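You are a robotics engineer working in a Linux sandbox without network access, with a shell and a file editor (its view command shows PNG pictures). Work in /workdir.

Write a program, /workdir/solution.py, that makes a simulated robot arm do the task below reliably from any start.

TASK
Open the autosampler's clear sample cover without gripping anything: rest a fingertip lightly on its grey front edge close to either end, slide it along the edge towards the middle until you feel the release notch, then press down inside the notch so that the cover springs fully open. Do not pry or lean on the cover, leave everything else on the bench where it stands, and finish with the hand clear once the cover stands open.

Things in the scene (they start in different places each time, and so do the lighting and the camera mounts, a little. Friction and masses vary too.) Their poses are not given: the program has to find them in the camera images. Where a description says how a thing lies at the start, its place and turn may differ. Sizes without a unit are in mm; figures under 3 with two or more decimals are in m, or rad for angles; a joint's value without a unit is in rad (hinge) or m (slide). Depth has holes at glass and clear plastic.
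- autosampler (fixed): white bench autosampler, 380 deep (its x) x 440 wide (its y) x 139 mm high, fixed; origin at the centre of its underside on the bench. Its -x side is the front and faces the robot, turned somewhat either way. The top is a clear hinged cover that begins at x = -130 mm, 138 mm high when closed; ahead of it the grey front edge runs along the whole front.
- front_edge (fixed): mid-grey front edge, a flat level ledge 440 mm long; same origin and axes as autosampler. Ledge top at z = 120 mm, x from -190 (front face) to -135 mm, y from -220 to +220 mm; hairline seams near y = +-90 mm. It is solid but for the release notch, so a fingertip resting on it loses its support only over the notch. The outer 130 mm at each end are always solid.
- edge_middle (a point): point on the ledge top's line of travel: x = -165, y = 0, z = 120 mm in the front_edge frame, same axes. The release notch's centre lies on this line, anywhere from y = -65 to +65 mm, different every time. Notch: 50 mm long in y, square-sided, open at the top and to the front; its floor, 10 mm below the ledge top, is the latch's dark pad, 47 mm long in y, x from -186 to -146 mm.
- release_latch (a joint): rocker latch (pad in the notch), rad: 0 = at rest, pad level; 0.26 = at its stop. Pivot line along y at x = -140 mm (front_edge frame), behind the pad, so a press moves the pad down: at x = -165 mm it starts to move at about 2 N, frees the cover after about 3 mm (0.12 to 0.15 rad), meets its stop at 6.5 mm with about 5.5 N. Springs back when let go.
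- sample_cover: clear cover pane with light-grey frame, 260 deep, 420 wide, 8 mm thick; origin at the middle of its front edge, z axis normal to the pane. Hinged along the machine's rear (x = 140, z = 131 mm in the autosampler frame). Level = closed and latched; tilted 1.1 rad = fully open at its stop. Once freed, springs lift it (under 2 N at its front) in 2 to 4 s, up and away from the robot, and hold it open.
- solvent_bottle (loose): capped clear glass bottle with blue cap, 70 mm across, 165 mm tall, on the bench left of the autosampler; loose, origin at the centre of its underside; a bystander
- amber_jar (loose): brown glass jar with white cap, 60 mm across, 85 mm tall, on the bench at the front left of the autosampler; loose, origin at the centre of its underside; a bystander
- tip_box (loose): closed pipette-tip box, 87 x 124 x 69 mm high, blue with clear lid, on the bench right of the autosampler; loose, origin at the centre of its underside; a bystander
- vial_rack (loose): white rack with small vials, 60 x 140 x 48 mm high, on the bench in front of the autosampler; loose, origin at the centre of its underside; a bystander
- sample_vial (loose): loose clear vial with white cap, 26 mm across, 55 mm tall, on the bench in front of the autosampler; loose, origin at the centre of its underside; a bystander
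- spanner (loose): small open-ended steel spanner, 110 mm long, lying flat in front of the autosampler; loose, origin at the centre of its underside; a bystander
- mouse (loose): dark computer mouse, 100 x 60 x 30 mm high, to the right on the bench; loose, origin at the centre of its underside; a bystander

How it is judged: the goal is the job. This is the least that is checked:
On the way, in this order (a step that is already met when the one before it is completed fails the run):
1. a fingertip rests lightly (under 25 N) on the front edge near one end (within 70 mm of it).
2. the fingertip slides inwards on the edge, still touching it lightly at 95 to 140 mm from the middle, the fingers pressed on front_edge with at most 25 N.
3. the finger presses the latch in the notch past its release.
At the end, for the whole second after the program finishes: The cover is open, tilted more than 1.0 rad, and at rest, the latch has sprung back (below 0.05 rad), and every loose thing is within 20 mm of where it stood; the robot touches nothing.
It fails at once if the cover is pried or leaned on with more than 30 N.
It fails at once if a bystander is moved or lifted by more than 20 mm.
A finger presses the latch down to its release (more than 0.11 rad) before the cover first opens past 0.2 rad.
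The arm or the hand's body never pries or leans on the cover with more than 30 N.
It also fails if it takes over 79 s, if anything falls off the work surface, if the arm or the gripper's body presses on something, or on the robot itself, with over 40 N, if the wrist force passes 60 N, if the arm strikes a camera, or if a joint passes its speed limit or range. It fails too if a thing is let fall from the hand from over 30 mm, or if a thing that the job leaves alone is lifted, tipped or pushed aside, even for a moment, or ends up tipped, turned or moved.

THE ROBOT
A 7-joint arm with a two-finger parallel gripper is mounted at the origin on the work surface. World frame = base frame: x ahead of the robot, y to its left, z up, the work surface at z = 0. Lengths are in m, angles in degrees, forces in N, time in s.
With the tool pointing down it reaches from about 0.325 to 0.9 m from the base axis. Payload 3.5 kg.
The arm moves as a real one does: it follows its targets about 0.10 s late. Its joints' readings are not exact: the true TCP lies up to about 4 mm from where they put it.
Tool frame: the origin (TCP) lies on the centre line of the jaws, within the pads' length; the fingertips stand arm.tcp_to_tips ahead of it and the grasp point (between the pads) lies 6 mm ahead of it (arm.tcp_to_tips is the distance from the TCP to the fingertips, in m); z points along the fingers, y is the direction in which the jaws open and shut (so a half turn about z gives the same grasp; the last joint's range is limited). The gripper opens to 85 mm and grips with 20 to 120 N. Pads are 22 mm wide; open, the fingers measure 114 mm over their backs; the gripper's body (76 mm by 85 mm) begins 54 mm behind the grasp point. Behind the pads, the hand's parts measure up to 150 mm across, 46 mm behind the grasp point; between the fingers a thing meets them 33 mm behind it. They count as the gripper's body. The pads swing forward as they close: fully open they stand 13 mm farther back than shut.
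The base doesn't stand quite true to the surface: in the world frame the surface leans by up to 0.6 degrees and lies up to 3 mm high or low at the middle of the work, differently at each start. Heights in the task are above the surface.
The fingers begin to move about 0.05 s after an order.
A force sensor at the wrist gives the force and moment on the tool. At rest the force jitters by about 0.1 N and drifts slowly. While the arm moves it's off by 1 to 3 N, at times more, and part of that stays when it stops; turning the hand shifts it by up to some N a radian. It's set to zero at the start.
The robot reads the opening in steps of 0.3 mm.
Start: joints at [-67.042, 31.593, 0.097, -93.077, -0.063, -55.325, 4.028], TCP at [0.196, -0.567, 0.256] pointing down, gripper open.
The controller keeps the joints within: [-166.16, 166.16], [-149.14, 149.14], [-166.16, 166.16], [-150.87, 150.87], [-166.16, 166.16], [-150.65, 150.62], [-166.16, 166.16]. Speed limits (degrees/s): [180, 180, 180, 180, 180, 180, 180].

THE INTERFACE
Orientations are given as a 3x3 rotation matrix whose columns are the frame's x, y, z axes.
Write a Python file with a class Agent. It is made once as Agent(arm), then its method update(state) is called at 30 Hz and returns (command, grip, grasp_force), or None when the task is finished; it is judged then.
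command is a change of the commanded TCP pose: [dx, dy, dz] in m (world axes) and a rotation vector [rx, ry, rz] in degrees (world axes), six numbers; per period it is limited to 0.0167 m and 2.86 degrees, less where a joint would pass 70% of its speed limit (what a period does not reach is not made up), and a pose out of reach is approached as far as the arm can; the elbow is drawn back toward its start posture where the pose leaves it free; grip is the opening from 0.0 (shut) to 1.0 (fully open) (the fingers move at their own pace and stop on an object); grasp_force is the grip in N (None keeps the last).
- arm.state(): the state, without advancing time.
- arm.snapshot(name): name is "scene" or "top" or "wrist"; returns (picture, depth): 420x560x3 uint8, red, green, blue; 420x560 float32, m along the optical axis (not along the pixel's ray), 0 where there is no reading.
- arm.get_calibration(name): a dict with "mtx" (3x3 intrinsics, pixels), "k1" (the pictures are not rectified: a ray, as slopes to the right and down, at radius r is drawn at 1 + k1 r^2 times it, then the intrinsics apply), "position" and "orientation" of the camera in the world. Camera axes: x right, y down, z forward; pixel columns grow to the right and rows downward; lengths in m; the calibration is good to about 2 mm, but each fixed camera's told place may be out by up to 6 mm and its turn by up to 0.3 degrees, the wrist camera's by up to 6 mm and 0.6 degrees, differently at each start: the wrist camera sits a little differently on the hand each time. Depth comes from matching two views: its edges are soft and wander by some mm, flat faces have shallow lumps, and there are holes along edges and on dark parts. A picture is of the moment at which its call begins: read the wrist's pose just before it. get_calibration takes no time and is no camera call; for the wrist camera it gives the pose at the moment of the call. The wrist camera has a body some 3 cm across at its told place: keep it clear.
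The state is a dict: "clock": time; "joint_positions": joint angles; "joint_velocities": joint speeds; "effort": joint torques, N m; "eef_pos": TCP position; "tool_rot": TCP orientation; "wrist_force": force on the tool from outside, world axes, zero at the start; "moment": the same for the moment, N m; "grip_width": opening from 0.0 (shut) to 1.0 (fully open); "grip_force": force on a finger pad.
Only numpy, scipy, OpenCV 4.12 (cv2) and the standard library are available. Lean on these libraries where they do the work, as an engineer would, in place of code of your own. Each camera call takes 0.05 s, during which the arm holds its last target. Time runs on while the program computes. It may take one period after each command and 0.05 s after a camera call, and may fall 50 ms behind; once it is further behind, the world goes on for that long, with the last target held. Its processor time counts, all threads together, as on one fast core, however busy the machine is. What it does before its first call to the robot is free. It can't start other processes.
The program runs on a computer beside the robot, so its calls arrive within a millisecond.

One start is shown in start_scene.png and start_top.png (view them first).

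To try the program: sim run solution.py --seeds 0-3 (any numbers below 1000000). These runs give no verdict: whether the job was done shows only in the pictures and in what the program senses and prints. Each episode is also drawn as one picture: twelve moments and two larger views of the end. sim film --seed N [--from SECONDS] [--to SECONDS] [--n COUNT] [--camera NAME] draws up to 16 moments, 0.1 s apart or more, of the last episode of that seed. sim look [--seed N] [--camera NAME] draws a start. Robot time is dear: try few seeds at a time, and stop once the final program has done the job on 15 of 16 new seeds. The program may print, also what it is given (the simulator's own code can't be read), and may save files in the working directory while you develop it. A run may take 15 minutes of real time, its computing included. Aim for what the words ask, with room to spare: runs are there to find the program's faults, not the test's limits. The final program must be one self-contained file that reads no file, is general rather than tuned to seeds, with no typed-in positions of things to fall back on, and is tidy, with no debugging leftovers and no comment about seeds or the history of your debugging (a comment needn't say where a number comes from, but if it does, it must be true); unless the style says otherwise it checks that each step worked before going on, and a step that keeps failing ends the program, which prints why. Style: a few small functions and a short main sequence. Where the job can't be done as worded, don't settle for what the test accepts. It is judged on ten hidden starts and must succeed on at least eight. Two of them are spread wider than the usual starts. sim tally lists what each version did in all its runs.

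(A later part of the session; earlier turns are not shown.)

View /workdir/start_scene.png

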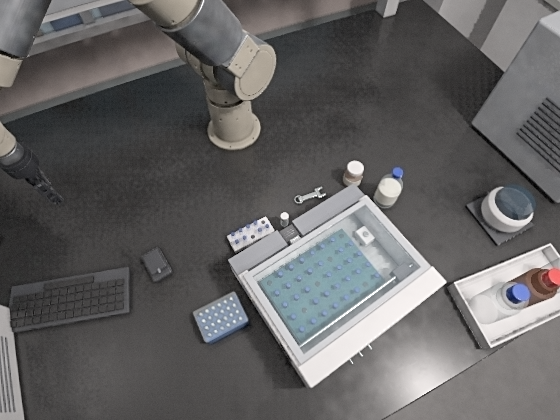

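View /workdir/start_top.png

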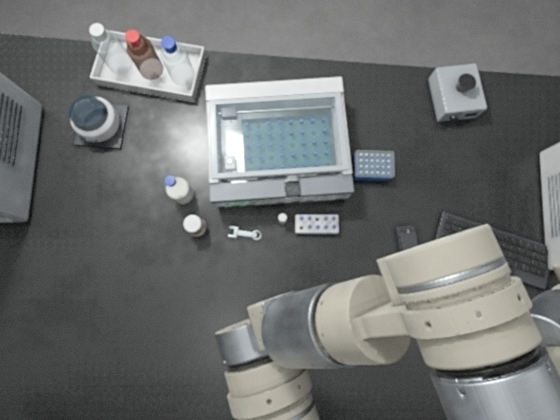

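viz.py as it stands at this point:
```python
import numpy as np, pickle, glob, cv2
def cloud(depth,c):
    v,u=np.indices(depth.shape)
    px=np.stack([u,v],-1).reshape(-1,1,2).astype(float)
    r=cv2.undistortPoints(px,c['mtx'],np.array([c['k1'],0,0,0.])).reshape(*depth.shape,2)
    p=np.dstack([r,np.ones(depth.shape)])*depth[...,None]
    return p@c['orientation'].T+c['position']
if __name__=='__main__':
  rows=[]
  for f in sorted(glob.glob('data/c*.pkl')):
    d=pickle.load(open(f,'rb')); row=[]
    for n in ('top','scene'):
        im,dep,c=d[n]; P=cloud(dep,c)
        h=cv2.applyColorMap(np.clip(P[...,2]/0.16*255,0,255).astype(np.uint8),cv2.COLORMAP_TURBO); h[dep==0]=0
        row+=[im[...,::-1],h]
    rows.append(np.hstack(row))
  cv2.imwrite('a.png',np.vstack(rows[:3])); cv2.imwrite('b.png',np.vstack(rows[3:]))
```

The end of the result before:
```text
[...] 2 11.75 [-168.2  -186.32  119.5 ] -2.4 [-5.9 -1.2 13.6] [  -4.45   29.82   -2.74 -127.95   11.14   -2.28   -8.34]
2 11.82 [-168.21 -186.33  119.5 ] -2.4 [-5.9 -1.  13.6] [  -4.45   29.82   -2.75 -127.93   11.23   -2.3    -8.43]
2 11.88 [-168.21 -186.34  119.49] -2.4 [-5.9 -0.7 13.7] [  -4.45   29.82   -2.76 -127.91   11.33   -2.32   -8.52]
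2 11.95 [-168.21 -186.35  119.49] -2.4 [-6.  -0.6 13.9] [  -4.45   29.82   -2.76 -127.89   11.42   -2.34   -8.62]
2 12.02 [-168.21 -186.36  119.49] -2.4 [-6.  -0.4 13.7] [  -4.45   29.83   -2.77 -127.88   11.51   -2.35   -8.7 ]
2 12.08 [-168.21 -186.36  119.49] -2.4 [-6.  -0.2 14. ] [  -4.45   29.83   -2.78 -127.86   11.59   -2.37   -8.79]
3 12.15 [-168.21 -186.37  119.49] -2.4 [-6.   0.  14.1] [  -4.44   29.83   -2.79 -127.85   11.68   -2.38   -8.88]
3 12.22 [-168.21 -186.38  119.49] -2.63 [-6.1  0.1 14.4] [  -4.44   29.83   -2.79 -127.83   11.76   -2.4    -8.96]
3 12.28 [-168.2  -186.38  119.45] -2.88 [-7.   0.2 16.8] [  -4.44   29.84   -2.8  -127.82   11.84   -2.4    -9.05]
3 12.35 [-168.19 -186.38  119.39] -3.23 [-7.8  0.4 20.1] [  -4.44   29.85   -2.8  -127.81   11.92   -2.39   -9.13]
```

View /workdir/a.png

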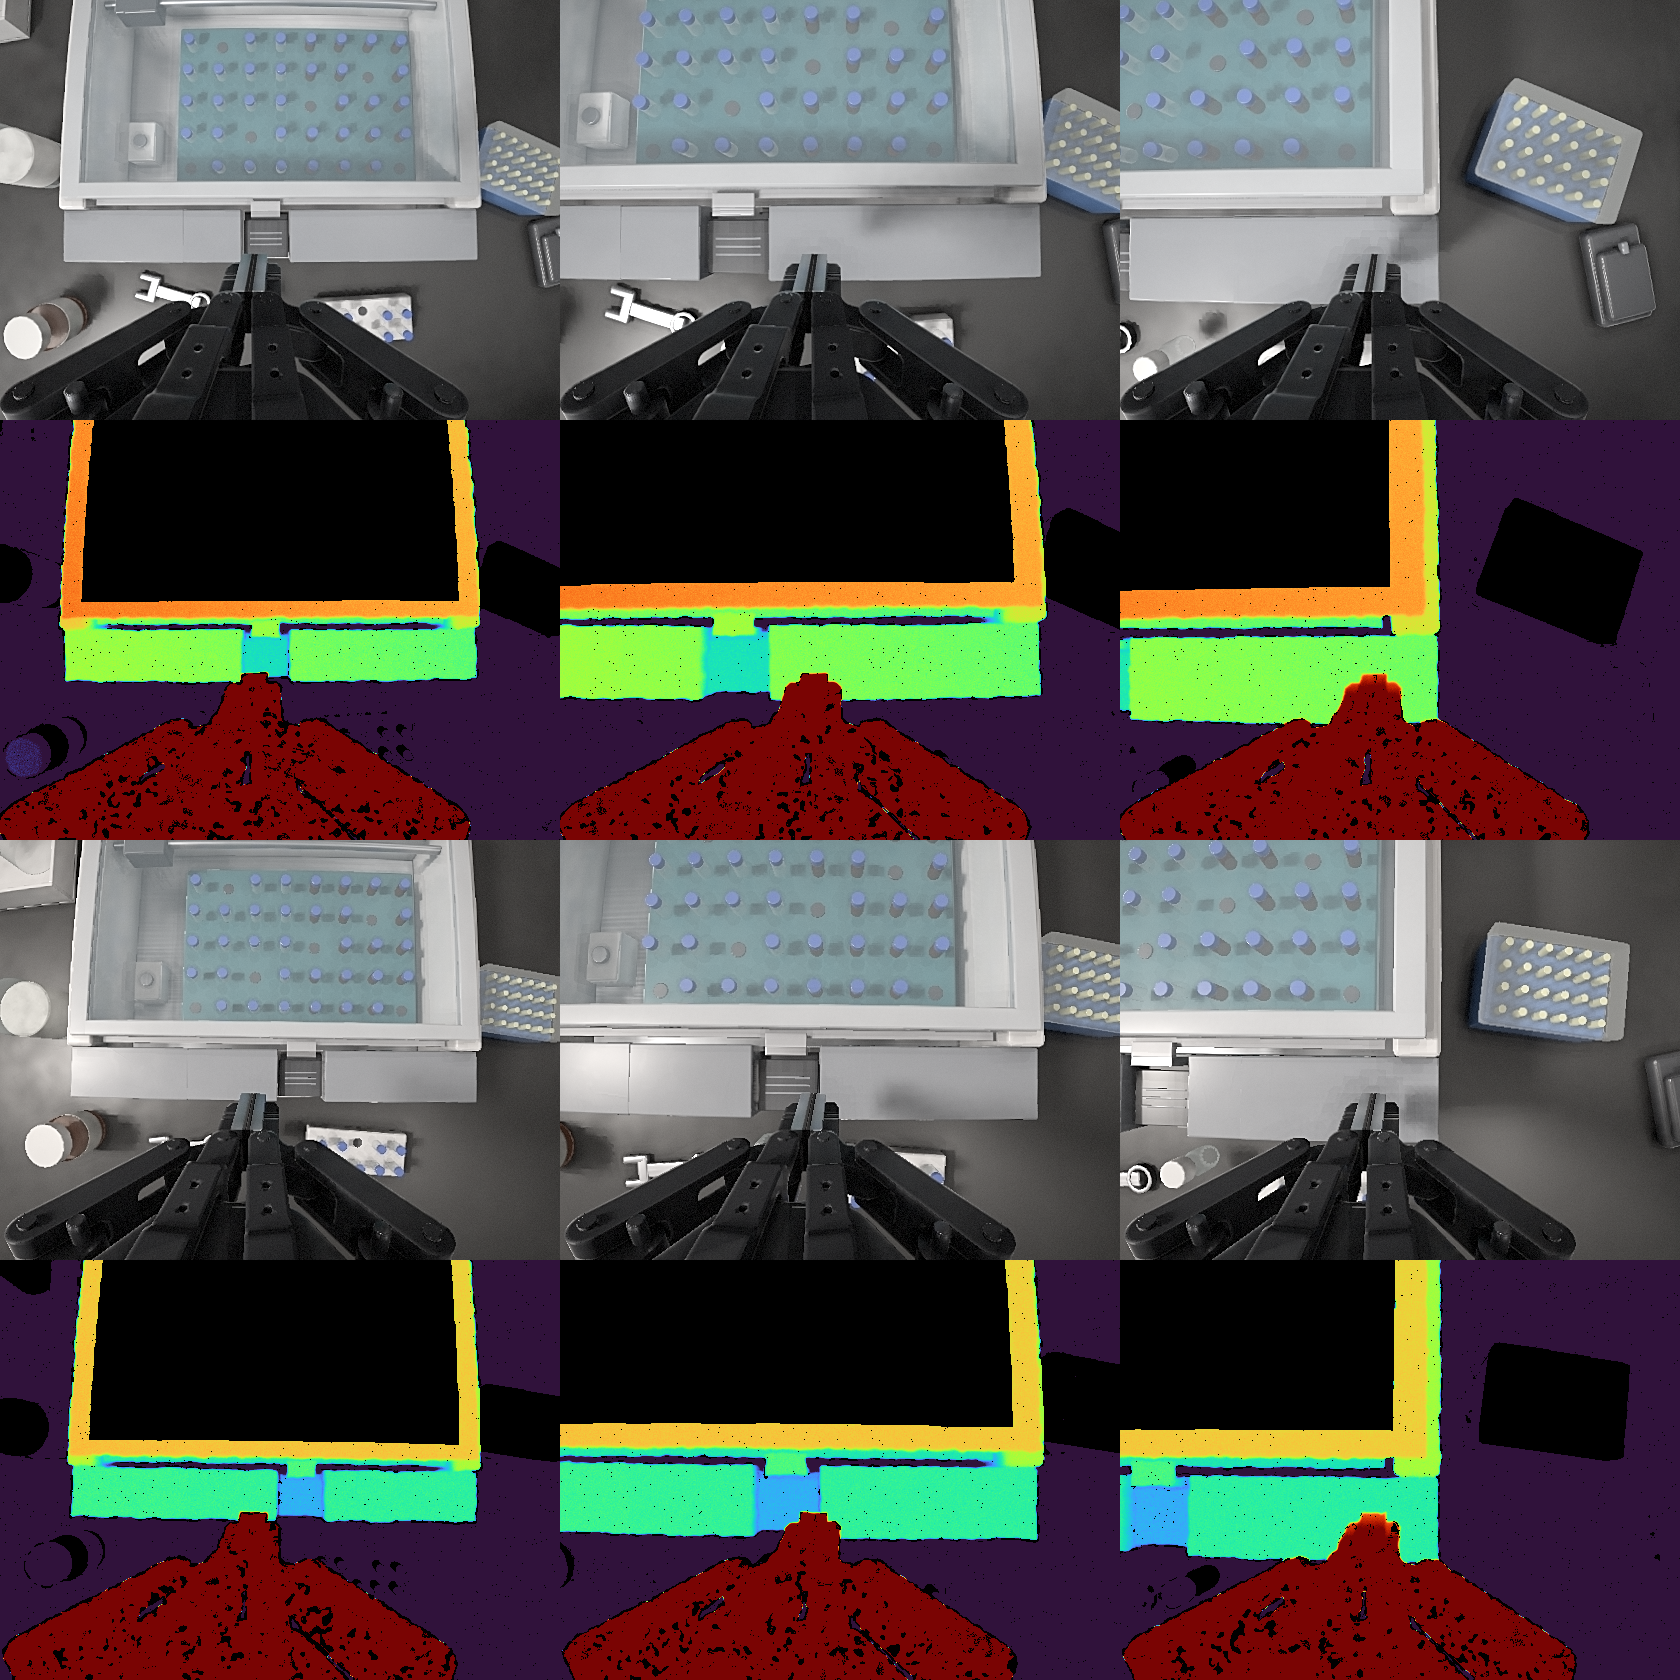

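```bash
cd /workdir; cat > v3.py <<'E'
import numpy as np, pickle, glob, cv2
from viz import cloud
np.set_printoptions(suppress=True,linewidth=200)
def scat(a,b,ar,br,sc,ga,gb):
    img=np.full((int((br[1]-br[0])*sc),int((ar[1]-ar[0])*sc),3),255,np.uint8)
    for g in ga: img[:,int((g-ar[0])*sc)]=(0,0,255)
    for g in gb: img[int((br[1]-g)*sc)]=(0,0,255)
    s=(a>ar[0])&(a<ar[1])&(b>br[0])&(b<br[1])
    img[((br[1]-b[s])*sc).astype(int),((a[s]-ar[0])*sc).astype(int)]=0
    return img
rows=[]
for f in sorted(glob.glob('data/p*.pkl')):
    d=pickle.load(open(f,'rb')); M,o=d['M']
    im,dep,c,st=d['w0']; P=cloud(dep,c)[dep>0]
    print((c['position']-st['eef_pos'])@st['tool_rot'], st['grip_width'])
    T=(P-st['eef_pos'])@st['tool_rot']*1e3; T=T[(abs(T[:,1])<50)&(abs(T[:,0])<50)]
    Q=(P-o)@M*1e3; Q=Q[abs(Q[:,1])<170]
    rows.append(np.hstack([scat(T[:,0],T[:,2],(-50,50),(-50,50),6,(-11,0,11),(0,25)),scat(T[:,1],T[:,2],(-50,50),(-50,50),6,(-25,0,25),(0,25)),scat(Q[:,0],Q[:,2],(-205,-105),(60,160),6,(-190,-135,-130),(110,120,138))]))
cv2.imwrite('a.png',np.vstack(rows))
E
python3 v3.py
```

View /workdir/a.png

```text
[ 0.07705354  0.01647655 -0.11862807] 0.0
[ 0.07706154  0.01650007 -0.11862285] 0.0
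```

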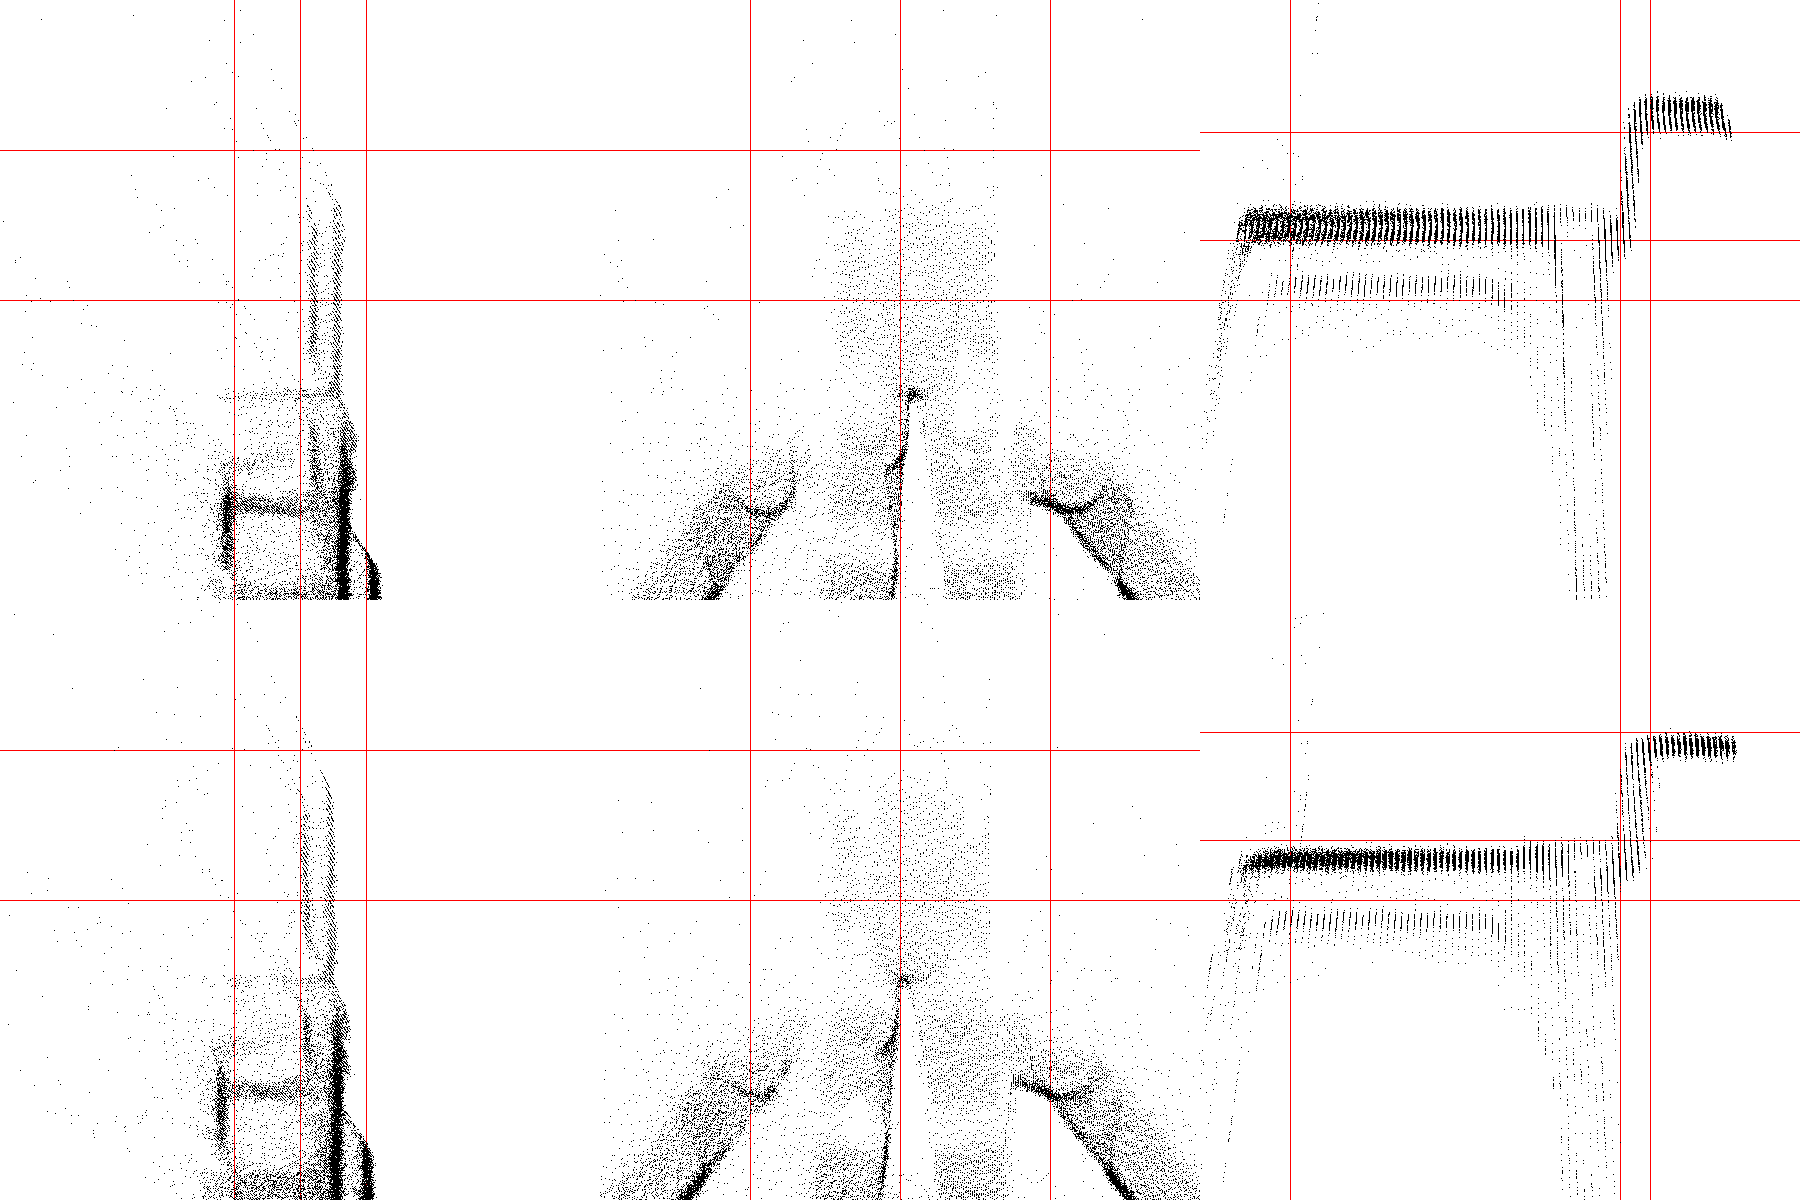

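```bash
cd /workdir; cat > solution.py <<'E'
"""Open the autosampler's cover: rest a fingertip on the ledge, feel for the notch, press the latch.

The cameras locate the ledge; the notch is found by touch. Steps that take time are generators
that yield one motion command per period. Units are m, s and N, and positions are in the
autosampler's frame unless said otherwise.
"""
from typing import NamedTuple

import cv2
import numpy as np
from scipy import ndimage
from scipy.spatial.transform import Rotation

DT = 1 / 30

# The autosampler
MACHINE_SIZE = (0.380, 0.440)
LEDGE_SIZE = (0.055, 0.440)
LEDGE_CENTRE_X = -0.1625
LEDGE_Z = 0.120
TRAVEL_X = -0.165
NOTCH_LENGTH = 0.050
NOTCH_MAX_Y = 0.065
HINGE_X, HINGE_Z = 0.140, 0.131
COVER_Z = 0.138
OPEN_ANGLE = 1.0            # rad

# The shut fingers
TIP_WIDTH = 0.022
TIP_THICKNESS = 0.015
GRIP_FORCE = 40
LEAN = np.radians(25)       # towards the robot: keeps hand and camera out of the cover's sweep

# The job
VIEW_POINT = (-0.195, 0.0, 0.270)
START_Y = -0.185            # the right end, away from the tall bottle
HOVER = 0.016
TOUCH_SPEED, SLIDE_SPEED, PRESS_SPEED = 0.003, 0.015, 0.004
TOUCH_FORCE, SLIDE_FORCE, PRESS_FORCE, ABORT_FORCE = 3.0, 7.0, 9.0, 22.0
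FORCE_GAIN = 0.0002         # m/s per N
UNSUPPORTED_RUN = 0.008     # this much travel without support marks the notch
RELEASE_DEPTH, PRESS_DEPTH = 0.013, 0.018   # below the ledge top
RETREAT = 0.13
TRIES = 3


class StepFailed(Exception):
    """A step did not work; the message says why."""


class Frame(NamedTuple):
    """An upright frame in the world."""
    origin: np.ndarray
    yaw: float

    @property
    def axes(self):
        return Rotation.from_euler("z", self.yaw).as_matrix()

    def to_world(self, points):
        return np.asarray(points) @ self.axes.T + self.origin

    def to_local(self, points):
        return (points - self.origin) @ self.axes


# ---------------------------------------------------------------- seeing

def point_cloud(arm, camera):
    """World point of each pixel, NaN where there is no depth."""
    calibration = arm.get_calibration(camera)
    _, depth = arm.snapshot(camera)
    pixels = np.dstack(np.indices(depth.shape, np.float32)[::-1]).reshape(-1, 1, 2)
    slopes = cv2.undistortPoints(pixels, calibration["mtx"], np.array([calibration["k1"], 0, 0, 0]))
    rays = np.dstack([slopes.reshape(*depth.shape, 2), np.ones(depth.shape)])
    points = rays * np.where(depth > 0, depth, np.nan)[..., None]
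    return points @ calibration["orientation"].T + calibration["position"]


def heights_above(points, surface):
    """Height of each point above the plane on which most of the masked points lie."""
    sample = points[surface][::5]
    design = np.c_[sample[:, :2], np.ones(len(sample))]
    inliers = np.ones(len(sample), bool)
    for tolerance in (0.012, 0.006, 0.004, 0.004):
        if inliers.sum() < 100:
            raise StepFailed("no flat surface where one should be")
        plane = np.linalg.lstsq(design[inliers], sample[inliers, 2], rcond=None)[0]
        inliers = abs(design @ plane - sample[:, 2]) < tolerance
    return points[..., 2] - points[..., :2] @ plane[:2] - plane[2]


def fit_rectangle(points, mask, size, pieces, min_pixels):
    """Frame at the centre of the rectangle round the mask's largest pieces, thin parts dropped."""
    solid = ndimage.binary_closing(mask, np.ones((3, 3)))
    labels, _ = ndimage.label(ndimage.binary_opening(solid, np.ones((min_pixels, min_pixels))))
    largest = 1 + np.argsort(np.bincount(labels.ravel())[1:])[-pieces:]
    found = points[mask & np.isin(labels, largest)]
    if len(found) < 500:
        raise StepFailed("nothing of the right height in view")
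    centre, sides, angle = cv2.minAreaRect(found[:, :2].astype(np.float32))
    quarter_turns = round(angle / 90)
    sides = np.roll(sides, quarter_turns)
    if not np.allclose(sides, size, rtol=0.05, atol=0.008):
        raise StepFailed(f"outline measures {sides.round(3)} m instead of {size}")
    return Frame(np.r_[centre, found[:, 2].mean()], np.radians(angle - 90 * quarter_turns))


def locate_machine(arm):
    """Rough frame of the autosampler from the outline of its top in the fixed cameras."""
    outlines = []
    for camera in ("top", "scene"):
        points = point_cloud(arm, camera)
        bench = (abs(points[..., 2]) < 0.03) & (np.linalg.norm(points, axis=2) < 0.9)
        try:
            height = heights_above(points, bench)
            top = (height > LEDGE_Z - 0.015) & (height < COVER_Z + 0.012)
            outlines.append(fit_rectangle(points, top, MACHINE_SIZE, pieces=1, min_pixels=3))
        except StepFailed as why:
            print(f"{camera} camera: {why}")
    if not outlines:
        raise StepFailed("neither fixed camera finds the autosampler")
    x, y, yaw = np.mean([[*outline.origin[:2], outline.yaw] for outline in outlines], axis=0)
    return Frame(np.array([x, y, 0.0]), yaw)


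def wrist_camera_error(arm, points):
    """World offset, across the ledge, between where the pads' side is seen and where it is."""
    state = arm.state()
    x, y, z = np.moveaxis((points - state["eef_pos"]) @ state["tool_rot"], 2, 0)
    pads = (abs(x - TIP_WIDTH / 2) < 0.013) & (abs(y) < TIP_THICKNESS / 2) & (abs(z - 0.004) < 0.008)
    if pads.sum() < 50:
        raise StepFailed("the wrist camera does not see the fingertips")
    return state["tool_rot"][:, 0] * (np.percentile(x[pads], 70) - TIP_WIDTH / 2)


def locate_ledge(arm, rough):
    """Precise frame of the autosampler from the ledge's two halves in the wrist camera."""
    points = point_cloud(arm, "wrist")
    points -= wrist_camera_error(arm, points)
    x, y, z = np.moveaxis(rough.to_local(points) - (LEDGE_CENTRE_X, 0, LEDGE_Z), 2, 0)
    solid_ends = (abs(x) < 0.015) & (abs(y) > 0.10) & (abs(y) < 0.20) & (abs(z) < 0.02)
    top = (abs(heights_above(points, solid_ends)) < 0.003) & (abs(x) < 0.06)
    ledge = fit_rectangle(points, top, LEDGE_SIZE, pieces=2, min_pixels=15)
    return Frame(ledge.to_world((-LEDGE_CENTRE_X, 0, -LEDGE_Z)), ledge.yaw)


def cover_angle(arm, machine):
    """Tilt of the cover in rad, from its frame in the scene camera; 0 if it is not raised."""
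    x, y, z = machine.to_local(point_cloud(arm, "scene").reshape(-1, 3)).T
    radius = np.hypot(HINGE_X - x, z - HINGE_Z)
    raised = (z > COVER_Z + 0.03) & (abs(y) < 0.215) & (radius > 0.15) & (radius < 0.28)
    if raised.sum() < 200:
        return 0.0
    bearing = np.arctan2(z[raised] - HINGE_Z, HINGE_X - x[raised])
    return np.median(bearing - (COVER_Z - HINGE_Z) / radius[raised])


def retry(look, *args):
    """Repeat a camera measurement until it works, TRIES times at most."""
    for _ in range(TRIES - 1):
        try:
            return look(*args)
        except StepFailed as why:
            print(f"Looking again: {why}")
    return look(*args)


# ---------------------------------------------------------------- moving

def fingertip(arm, machine):
    state = arm.state()
    return machine.to_local(state["eef_pos"] + state["tool_rot"][:, 2] * arm.tcp_to_tips)


def step(machine, along=0.0, up=0.0):
    """One period's command for the given speeds along the ledge and upwards."""
    return np.r_[machine.axes @ (0.0, along, up) * DT, 0.0, 0.0, 0.0]


def wait(seconds):
    for _ in range(round(seconds / DT)):
        yield np.zeros(6)


def move_by(shift, turn=(0.0, 0.0, 0.0)):
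    """Shift and turn the hand smoothly (world axes, degrees) and let it settle."""
    seconds = 0.5 + max(np.linalg.norm(shift) / 0.2, np.linalg.norm(turn) / 30)
    for share in np.diff(-np.cos(np.linspace(0, np.pi, round(seconds / DT))) / 2):
        yield share * np.r_[shift, turn]
    yield from wait(0.5)


def move_to(arm, machine, tip):
    """Bring the fingertip to a point, with the hand leaning away from the cover."""
    attitude = machine.axes @ Rotation.from_euler("xy", (np.pi, -LEAN)).as_matrix()
    goal = machine.to_world(tip) - attitude[:, 2] * arm.tcp_to_tips
    for _ in range(TRIES):
        state = arm.state()
        turn = Rotation.from_matrix(attitude @ state["tool_rot"].T).as_rotvec(degrees=True)
        yield from move_by(goal - state["eef_pos"], turn)
        if np.linalg.norm(fingertip(arm, machine) - tip) < 0.002:
            return
    raise StepFailed(f"the hand does not reach {goal.round(3)}")


def withdraw(arm):
    """Pull the hand back along the fingers, up and away from the cover."""
    yield from move_by(-RETREAT * arm.state()["tool_rot"][:, 2])


# ---------------------------------------------------------------- feeling

def tare(arm):
    """Mean force reading of the free hand at rest."""
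    readings = []
    for command in wait(0.3):
        readings.append(arm.state()["wrist_force"])
        yield command
    return np.mean(readings, axis=0)


def support(arm, zero):
    """Upward force on the fingertip; fails if the hand is pushed hard in any direction."""
    force = arm.state()["wrist_force"] - zero
    if np.linalg.norm(force) > ABORT_FORCE:
        raise StepFailed(f"unexpected force on the hand: {force.round(1)} N")
    return force[2]


def lower(arm, machine, zero, distance, speed, force):
    """Go down by at most the distance; returns whether the force was met on the way."""
    for _ in range(round(distance / speed / DT)):
        if support(arm, zero) > force:
            return True
        yield step(machine, up=-speed)
    return False


def rest_on_ledge(arm, machine, zero):
    """Touch down from the hover height and settle at the sliding force."""
    for _ in range(TRIES):
        distance = fingertip(arm, machine)[2] - (LEDGE_Z - 0.010)
        if not (yield from lower(arm, machine, zero, distance, TOUCH_SPEED, TOUCH_FORCE)):
            raise StepFailed("the fingertip does not meet the ledge")
        for _ in wait(1.0):
            yield step(machine, up=FORCE_GAIN * (support(arm, zero) - SLIDE_FORCE))
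        if support(arm, zero) > 0.7 * SLIDE_FORCE:
            return
    raise StepFailed("the fingertip does not come to rest on the ledge")


def slide_to_notch(arm, machine, zero):
    """Slide inwards until the support is lost; returns the tip's place over the notch's centre."""
    supported = fingertip(arm, machine)
    for _ in wait((NOTCH_MAX_Y + UNSUPPORTED_RUN - supported[1]) / SLIDE_SPEED):
        tip, force = fingertip(arm, machine), support(arm, zero)
        if force > SLIDE_FORCE / 2:
            supported = tip
        elif tip[1] - supported[1] > UNSUPPORTED_RUN and tip[1] > -NOTCH_MAX_Y - NOTCH_LENGTH / 2:
            centre_y = supported[1] + (NOTCH_LENGTH - TIP_THICKNESS) / 2
            return np.array([TRAVEL_X, centre_y, supported[2]])
        yield step(machine, along=SLIDE_SPEED, up=FORCE_GAIN * (force - SLIDE_FORCE))
    raise StepFailed("no notch felt along the ledge")


def press_latch(arm, machine, zero, notch):
    """Press down in the notch until the cover is seen to rise."""
    for attempt in range(TRIES):
        yield from move_to(arm, machine, notch)
        yield from lower(arm, machine, zero, PRESS_DEPTH + 0.002 * attempt, PRESS_SPEED, PRESS_FORCE)
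        for _ in range(4):
            yield from wait(0.3)
            if cover_angle(arm, machine) > 0:
                return
        print(f"The cover stays shut, {1000 * (notch - fingertip(arm, machine))[2]:.0f} mm into the notch")
    raise StepFailed("pressing in the notch does not free the cover")


def watch_cover_open(arm, machine):
    """Wait until the cover stands open and still; returns its tilt."""
    angle = cover_angle(arm, machine)
    for _ in range(8):
        yield from wait(0.7)
        before, angle = angle, cover_angle(arm, machine)
        if angle > OPEN_ANGLE and abs(angle - before) < 0.005:
            return angle
    raise StepFailed(f"the cover has only opened to {angle:.2f} rad")


# ---------------------------------------------------------------- the job

def open_cover(arm):
    machine = retry(locate_machine, arm)
    yield from move_to(arm, machine, VIEW_POINT)
    machine = retry(locate_ledge, arm, machine)
    yield from move_to(arm, machine, (TRAVEL_X, START_Y, LEDGE_Z + HOVER))
    zero = yield from tare(arm)
    try:
        yield from rest_on_ledge(arm, machine, zero)
        notch = yield from slide_to_notch(arm, machine, zero)
        yield from press_latch(arm, machine, zero, notch)
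    except StepFailed:
        yield from withdraw(arm)
        raise
    yield from withdraw(arm)
    angle = yield from watch_cover_open(arm, machine)
    print(f"Notch felt at y = {1000 * notch[1]:.0f} mm; the cover stands open at {angle:.2f} rad")


class Agent:
    def __init__(self, arm):
        self.commands = open_cover(arm)

    def update(self, state):
        try:
            command = next(self.commands, None)
        except StepFailed as why:
            print(f"Giving up: {why}")
            return None
        return None if command is None else (command, 0.0, GRIP_FORCE)
E
cat > tail.py <<'E'

# ---- development logging
import pickle
_D={'log':[],'clouds':[]}
_ll,_pc,_ca,_we=locate_ledge,point_cloud,cover_angle,wrist_camera_error
def point_cloud(arm,cam):
    p=_pc(arm,cam)
    if cam=='wrist': _D['wrist']=p
    return p
def wrist_camera_error(arm,p):
    e=_we(arm,p); _D['camerr']=e; return e
def locate_ledge(arm,rough):
    _D['rough']=tuple(rough); m=_ll(arm,rough); _D['m']=tuple(m); return m
def cover_angle(arm,m):
    a=_ca(arm,m); _D.setdefault('ang',[]).append((round(arm.state()['clock'],1),round(float(a),3))); return a
_A=Agent
class Agent(_A):
    def __init__(s,arm): super().__init__(arm); s.arm=arm
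    def update(s,st):
        r=super().update(st)
        g=s.commands; names=[]
        while g is not None and r is not None: names.append(g.gi_code.co_name); g=g.gi_yieldfrom
        _D['log'].append((names[1:],st,r))
        if r is None:
            h=int(abs(s.arm.get_calibration('top')['position'][0])*1e7)%100000
            pickle.dump(_D,open(f'data/r{h}.pkl','wb')); print('log',h)
        return r
E
cat > ana.py <<'E'
import numpy as np, pickle, glob, cv2, sys, os
from solution import *
np.set_printoptions(suppress=True,linewidth=200,precision=1)
fs=sorted(glob.glob('data/r*.pkl'),key=os.path.getmtime)[-int(sys.argv[1]):]
rows=[]
for f in fs:
    d=pickle.load(open(f,'rb'))
    if 'm' not in d: print(f,'no frame'); continue
    m=Frame(*d['m']); r=Frame(*d['rough']); L=d['log']
    ph=np.array([l[0][0] if l[0] else '' for l in L]); t=np.array([l[1]['clock'] for l in L])
    tip=np.array([m.to_local(l[1]['eef_pos']+l[1]['tool_rot'][:,2]*.025) for l in L])*1e3
    F=np.array([l[1]['wrist_force']@m.axes for l in L]); F-=F[ph=='tare'].mean(0); q=np.array([l[1]['joint_positions'] for l in L])
    P=m.to_local(d['wrist']).reshape(-1,3)*1e3; n=P[(abs(P[:,0]+165)<10)&(abs(P[:,1])<100)&(abs(P[:,2]-110)<3)]
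    ny=np.percentile(n[:,1],[2,98]).mean()
    s=ph=='slide_to_notch'; p=ph=='press_latch'; on=s&(tip[:,1]<ny-26); re=ph=='rest_on_ledge'
    print(f,'o',m.origin*1e3,'yaw %.1f'%np.degrees(m.yaw),'rough',m.to_local(r.origin)[:2]*1e3,'%.1f'%np.degrees(r.yaw-m.yaw),'camerr %.1f'%(d['camerr']@m.axes[:,0]*1e3),'j4 %.0f'%q[:,3].min())
    print('   touch',tip[re][-1],'Fmax %.1f'%F[re,2].max(),'slide Fz %.1f..%.1f |F| %.1f'%(F[on,2].min(),F[on,2].max(),np.linalg.norm(F[s],axis=1).max()),'notch seen %.1f'%ny,'press',tip[p][-1],'F',abs(F[p]).max(0),'withdraw F',abs(F[ph=='withdraw'][12:]).max(0),d.get('ang'))
    img=np.full((260,1600,3),255,np.uint8); t0=t[ph=='tare'][0]; X=(t-t0)*42
    for g in range(-10,25,5): cv2.line(img,(0,180-g*8),(1600,180-g*8),(0,0,0) if g==0 else (210,210,210))
    for i in np.nonzero(ph[1:]!=ph[:-1])[0]: cv2.line(img,(int(X[i]),0),(int(X[i]),260),(160,160,160))
    for v,c in((F[:,0],(0,0,255)),(F[:,1],(0,160,0)),(F[:,2],(255,0,0)),(tip[:,2]-105,(200,0,200))):
        cv2.polylines(img,[np.c_[X,180-8*v].astype(np.int32)],False,c)
    cv2.putText(img,f,(5,250),0,.5,(0,0,0)); rows.append(img)
cv2.imwrite('a.png',np.vstack(rows[:8]))
E
cat solution.py tail.py > dev.py; sim run dev.py --seeds 0-2; python3 ana.py 3
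```

View /workdir/a.png

```text
seed 0: ran (36.63 s, 0.05 s of it while the program computed)
  peaks (forces smoothed over 0.04 s; joint_speed as a share of its limit): {'wrist_N': 18.04, 'joint_speed': 0.3}
  printed:
    Notch felt at y = 4 mm; the cover stands open at 1.08 rad
    log 91914
seed 1: ran (35.43 s, 0.05 s of it while the program computed)
  peaks (forces smoothed over 0.04 s; joint_speed as a share of its limit): {'wrist_N': 14.45, 'joint_speed': 0.24}
  printed:
    Notch felt at y = 1 mm; the cover stands open at 1.09 rad
    log 8458
seed 2: ran (34.11 s, 0.06 s of it while the program computed)
  peaks (forces smoothed over 0.04 s; joint_speed as a share of its limit): {'wrist_N': 15.19, 'joint_speed': 0.26}
  printed:
    Notch felt at y = -30 mm; the cover stands open at 1.07 rad
    log 96650
seed 0 drawn, picture: /workdir/pics/film_11_0.png
seed 1 drawn, picture: /workdir/pics/film_11_1.png
seed 2 drawn, picture: /workdir/pics/film_11_2.png
3 run
data/r96650.pkl o [691.7  45.   -1.5] yaw -9.8 rough [2.6 9.6] 0.5 camerr -5.1 j4 -135
   touch [-164.9 -185.1  121.7] Fmax 11.7 slide Fz 0.6..8.5 |F| 11.9 notch seen -30.7 press [-165.7  -28.8  104.6] F [ 9.   1.6 12.7] withdraw F [1.  0.9 1.1] [(29.6, 0.681), (31.3, 1.051), (32.1, 1.069), (32.8, 1.069)]
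data/r8458.pkl o [672.9  11.5  -1.5] yaw 10.4 rough [0.4 1.1] 0.1 camerr -3.7 j4 -138
   touch [-165.  -184.9  122. ] Fmax 8.1 slide Fz 4.0..9.8 |F| 10.1 notch seen 6.8 press [-165.4    1.8  104.4] F [ 6.   0.8 13.5] withdraw F [0.6 0.7 1. ] [(31.0, 0.703), (32.6, 1.07), (33.4, 1.089), (34.1, 1.088)]
data/r91914.pkl o [620.6  -5.3   3.4] yaw -11.1 rough [4.8 4.6] -0.2 camerr -4.3 j4 -143
   touch [-164.9 -185.   120. ] Fmax 7.8 slide Fz 3.0..16.3 |F| 19.4 notch seen 7.4 press [-165.2    5.5  102.8] F [ 5.9  2.5 12.8] withdraw F [0.8 0.9 1.2] [(32.2, 0.702), (33.8, 1.063), (34.6, 1.082), (35.3, 1.083)]
```

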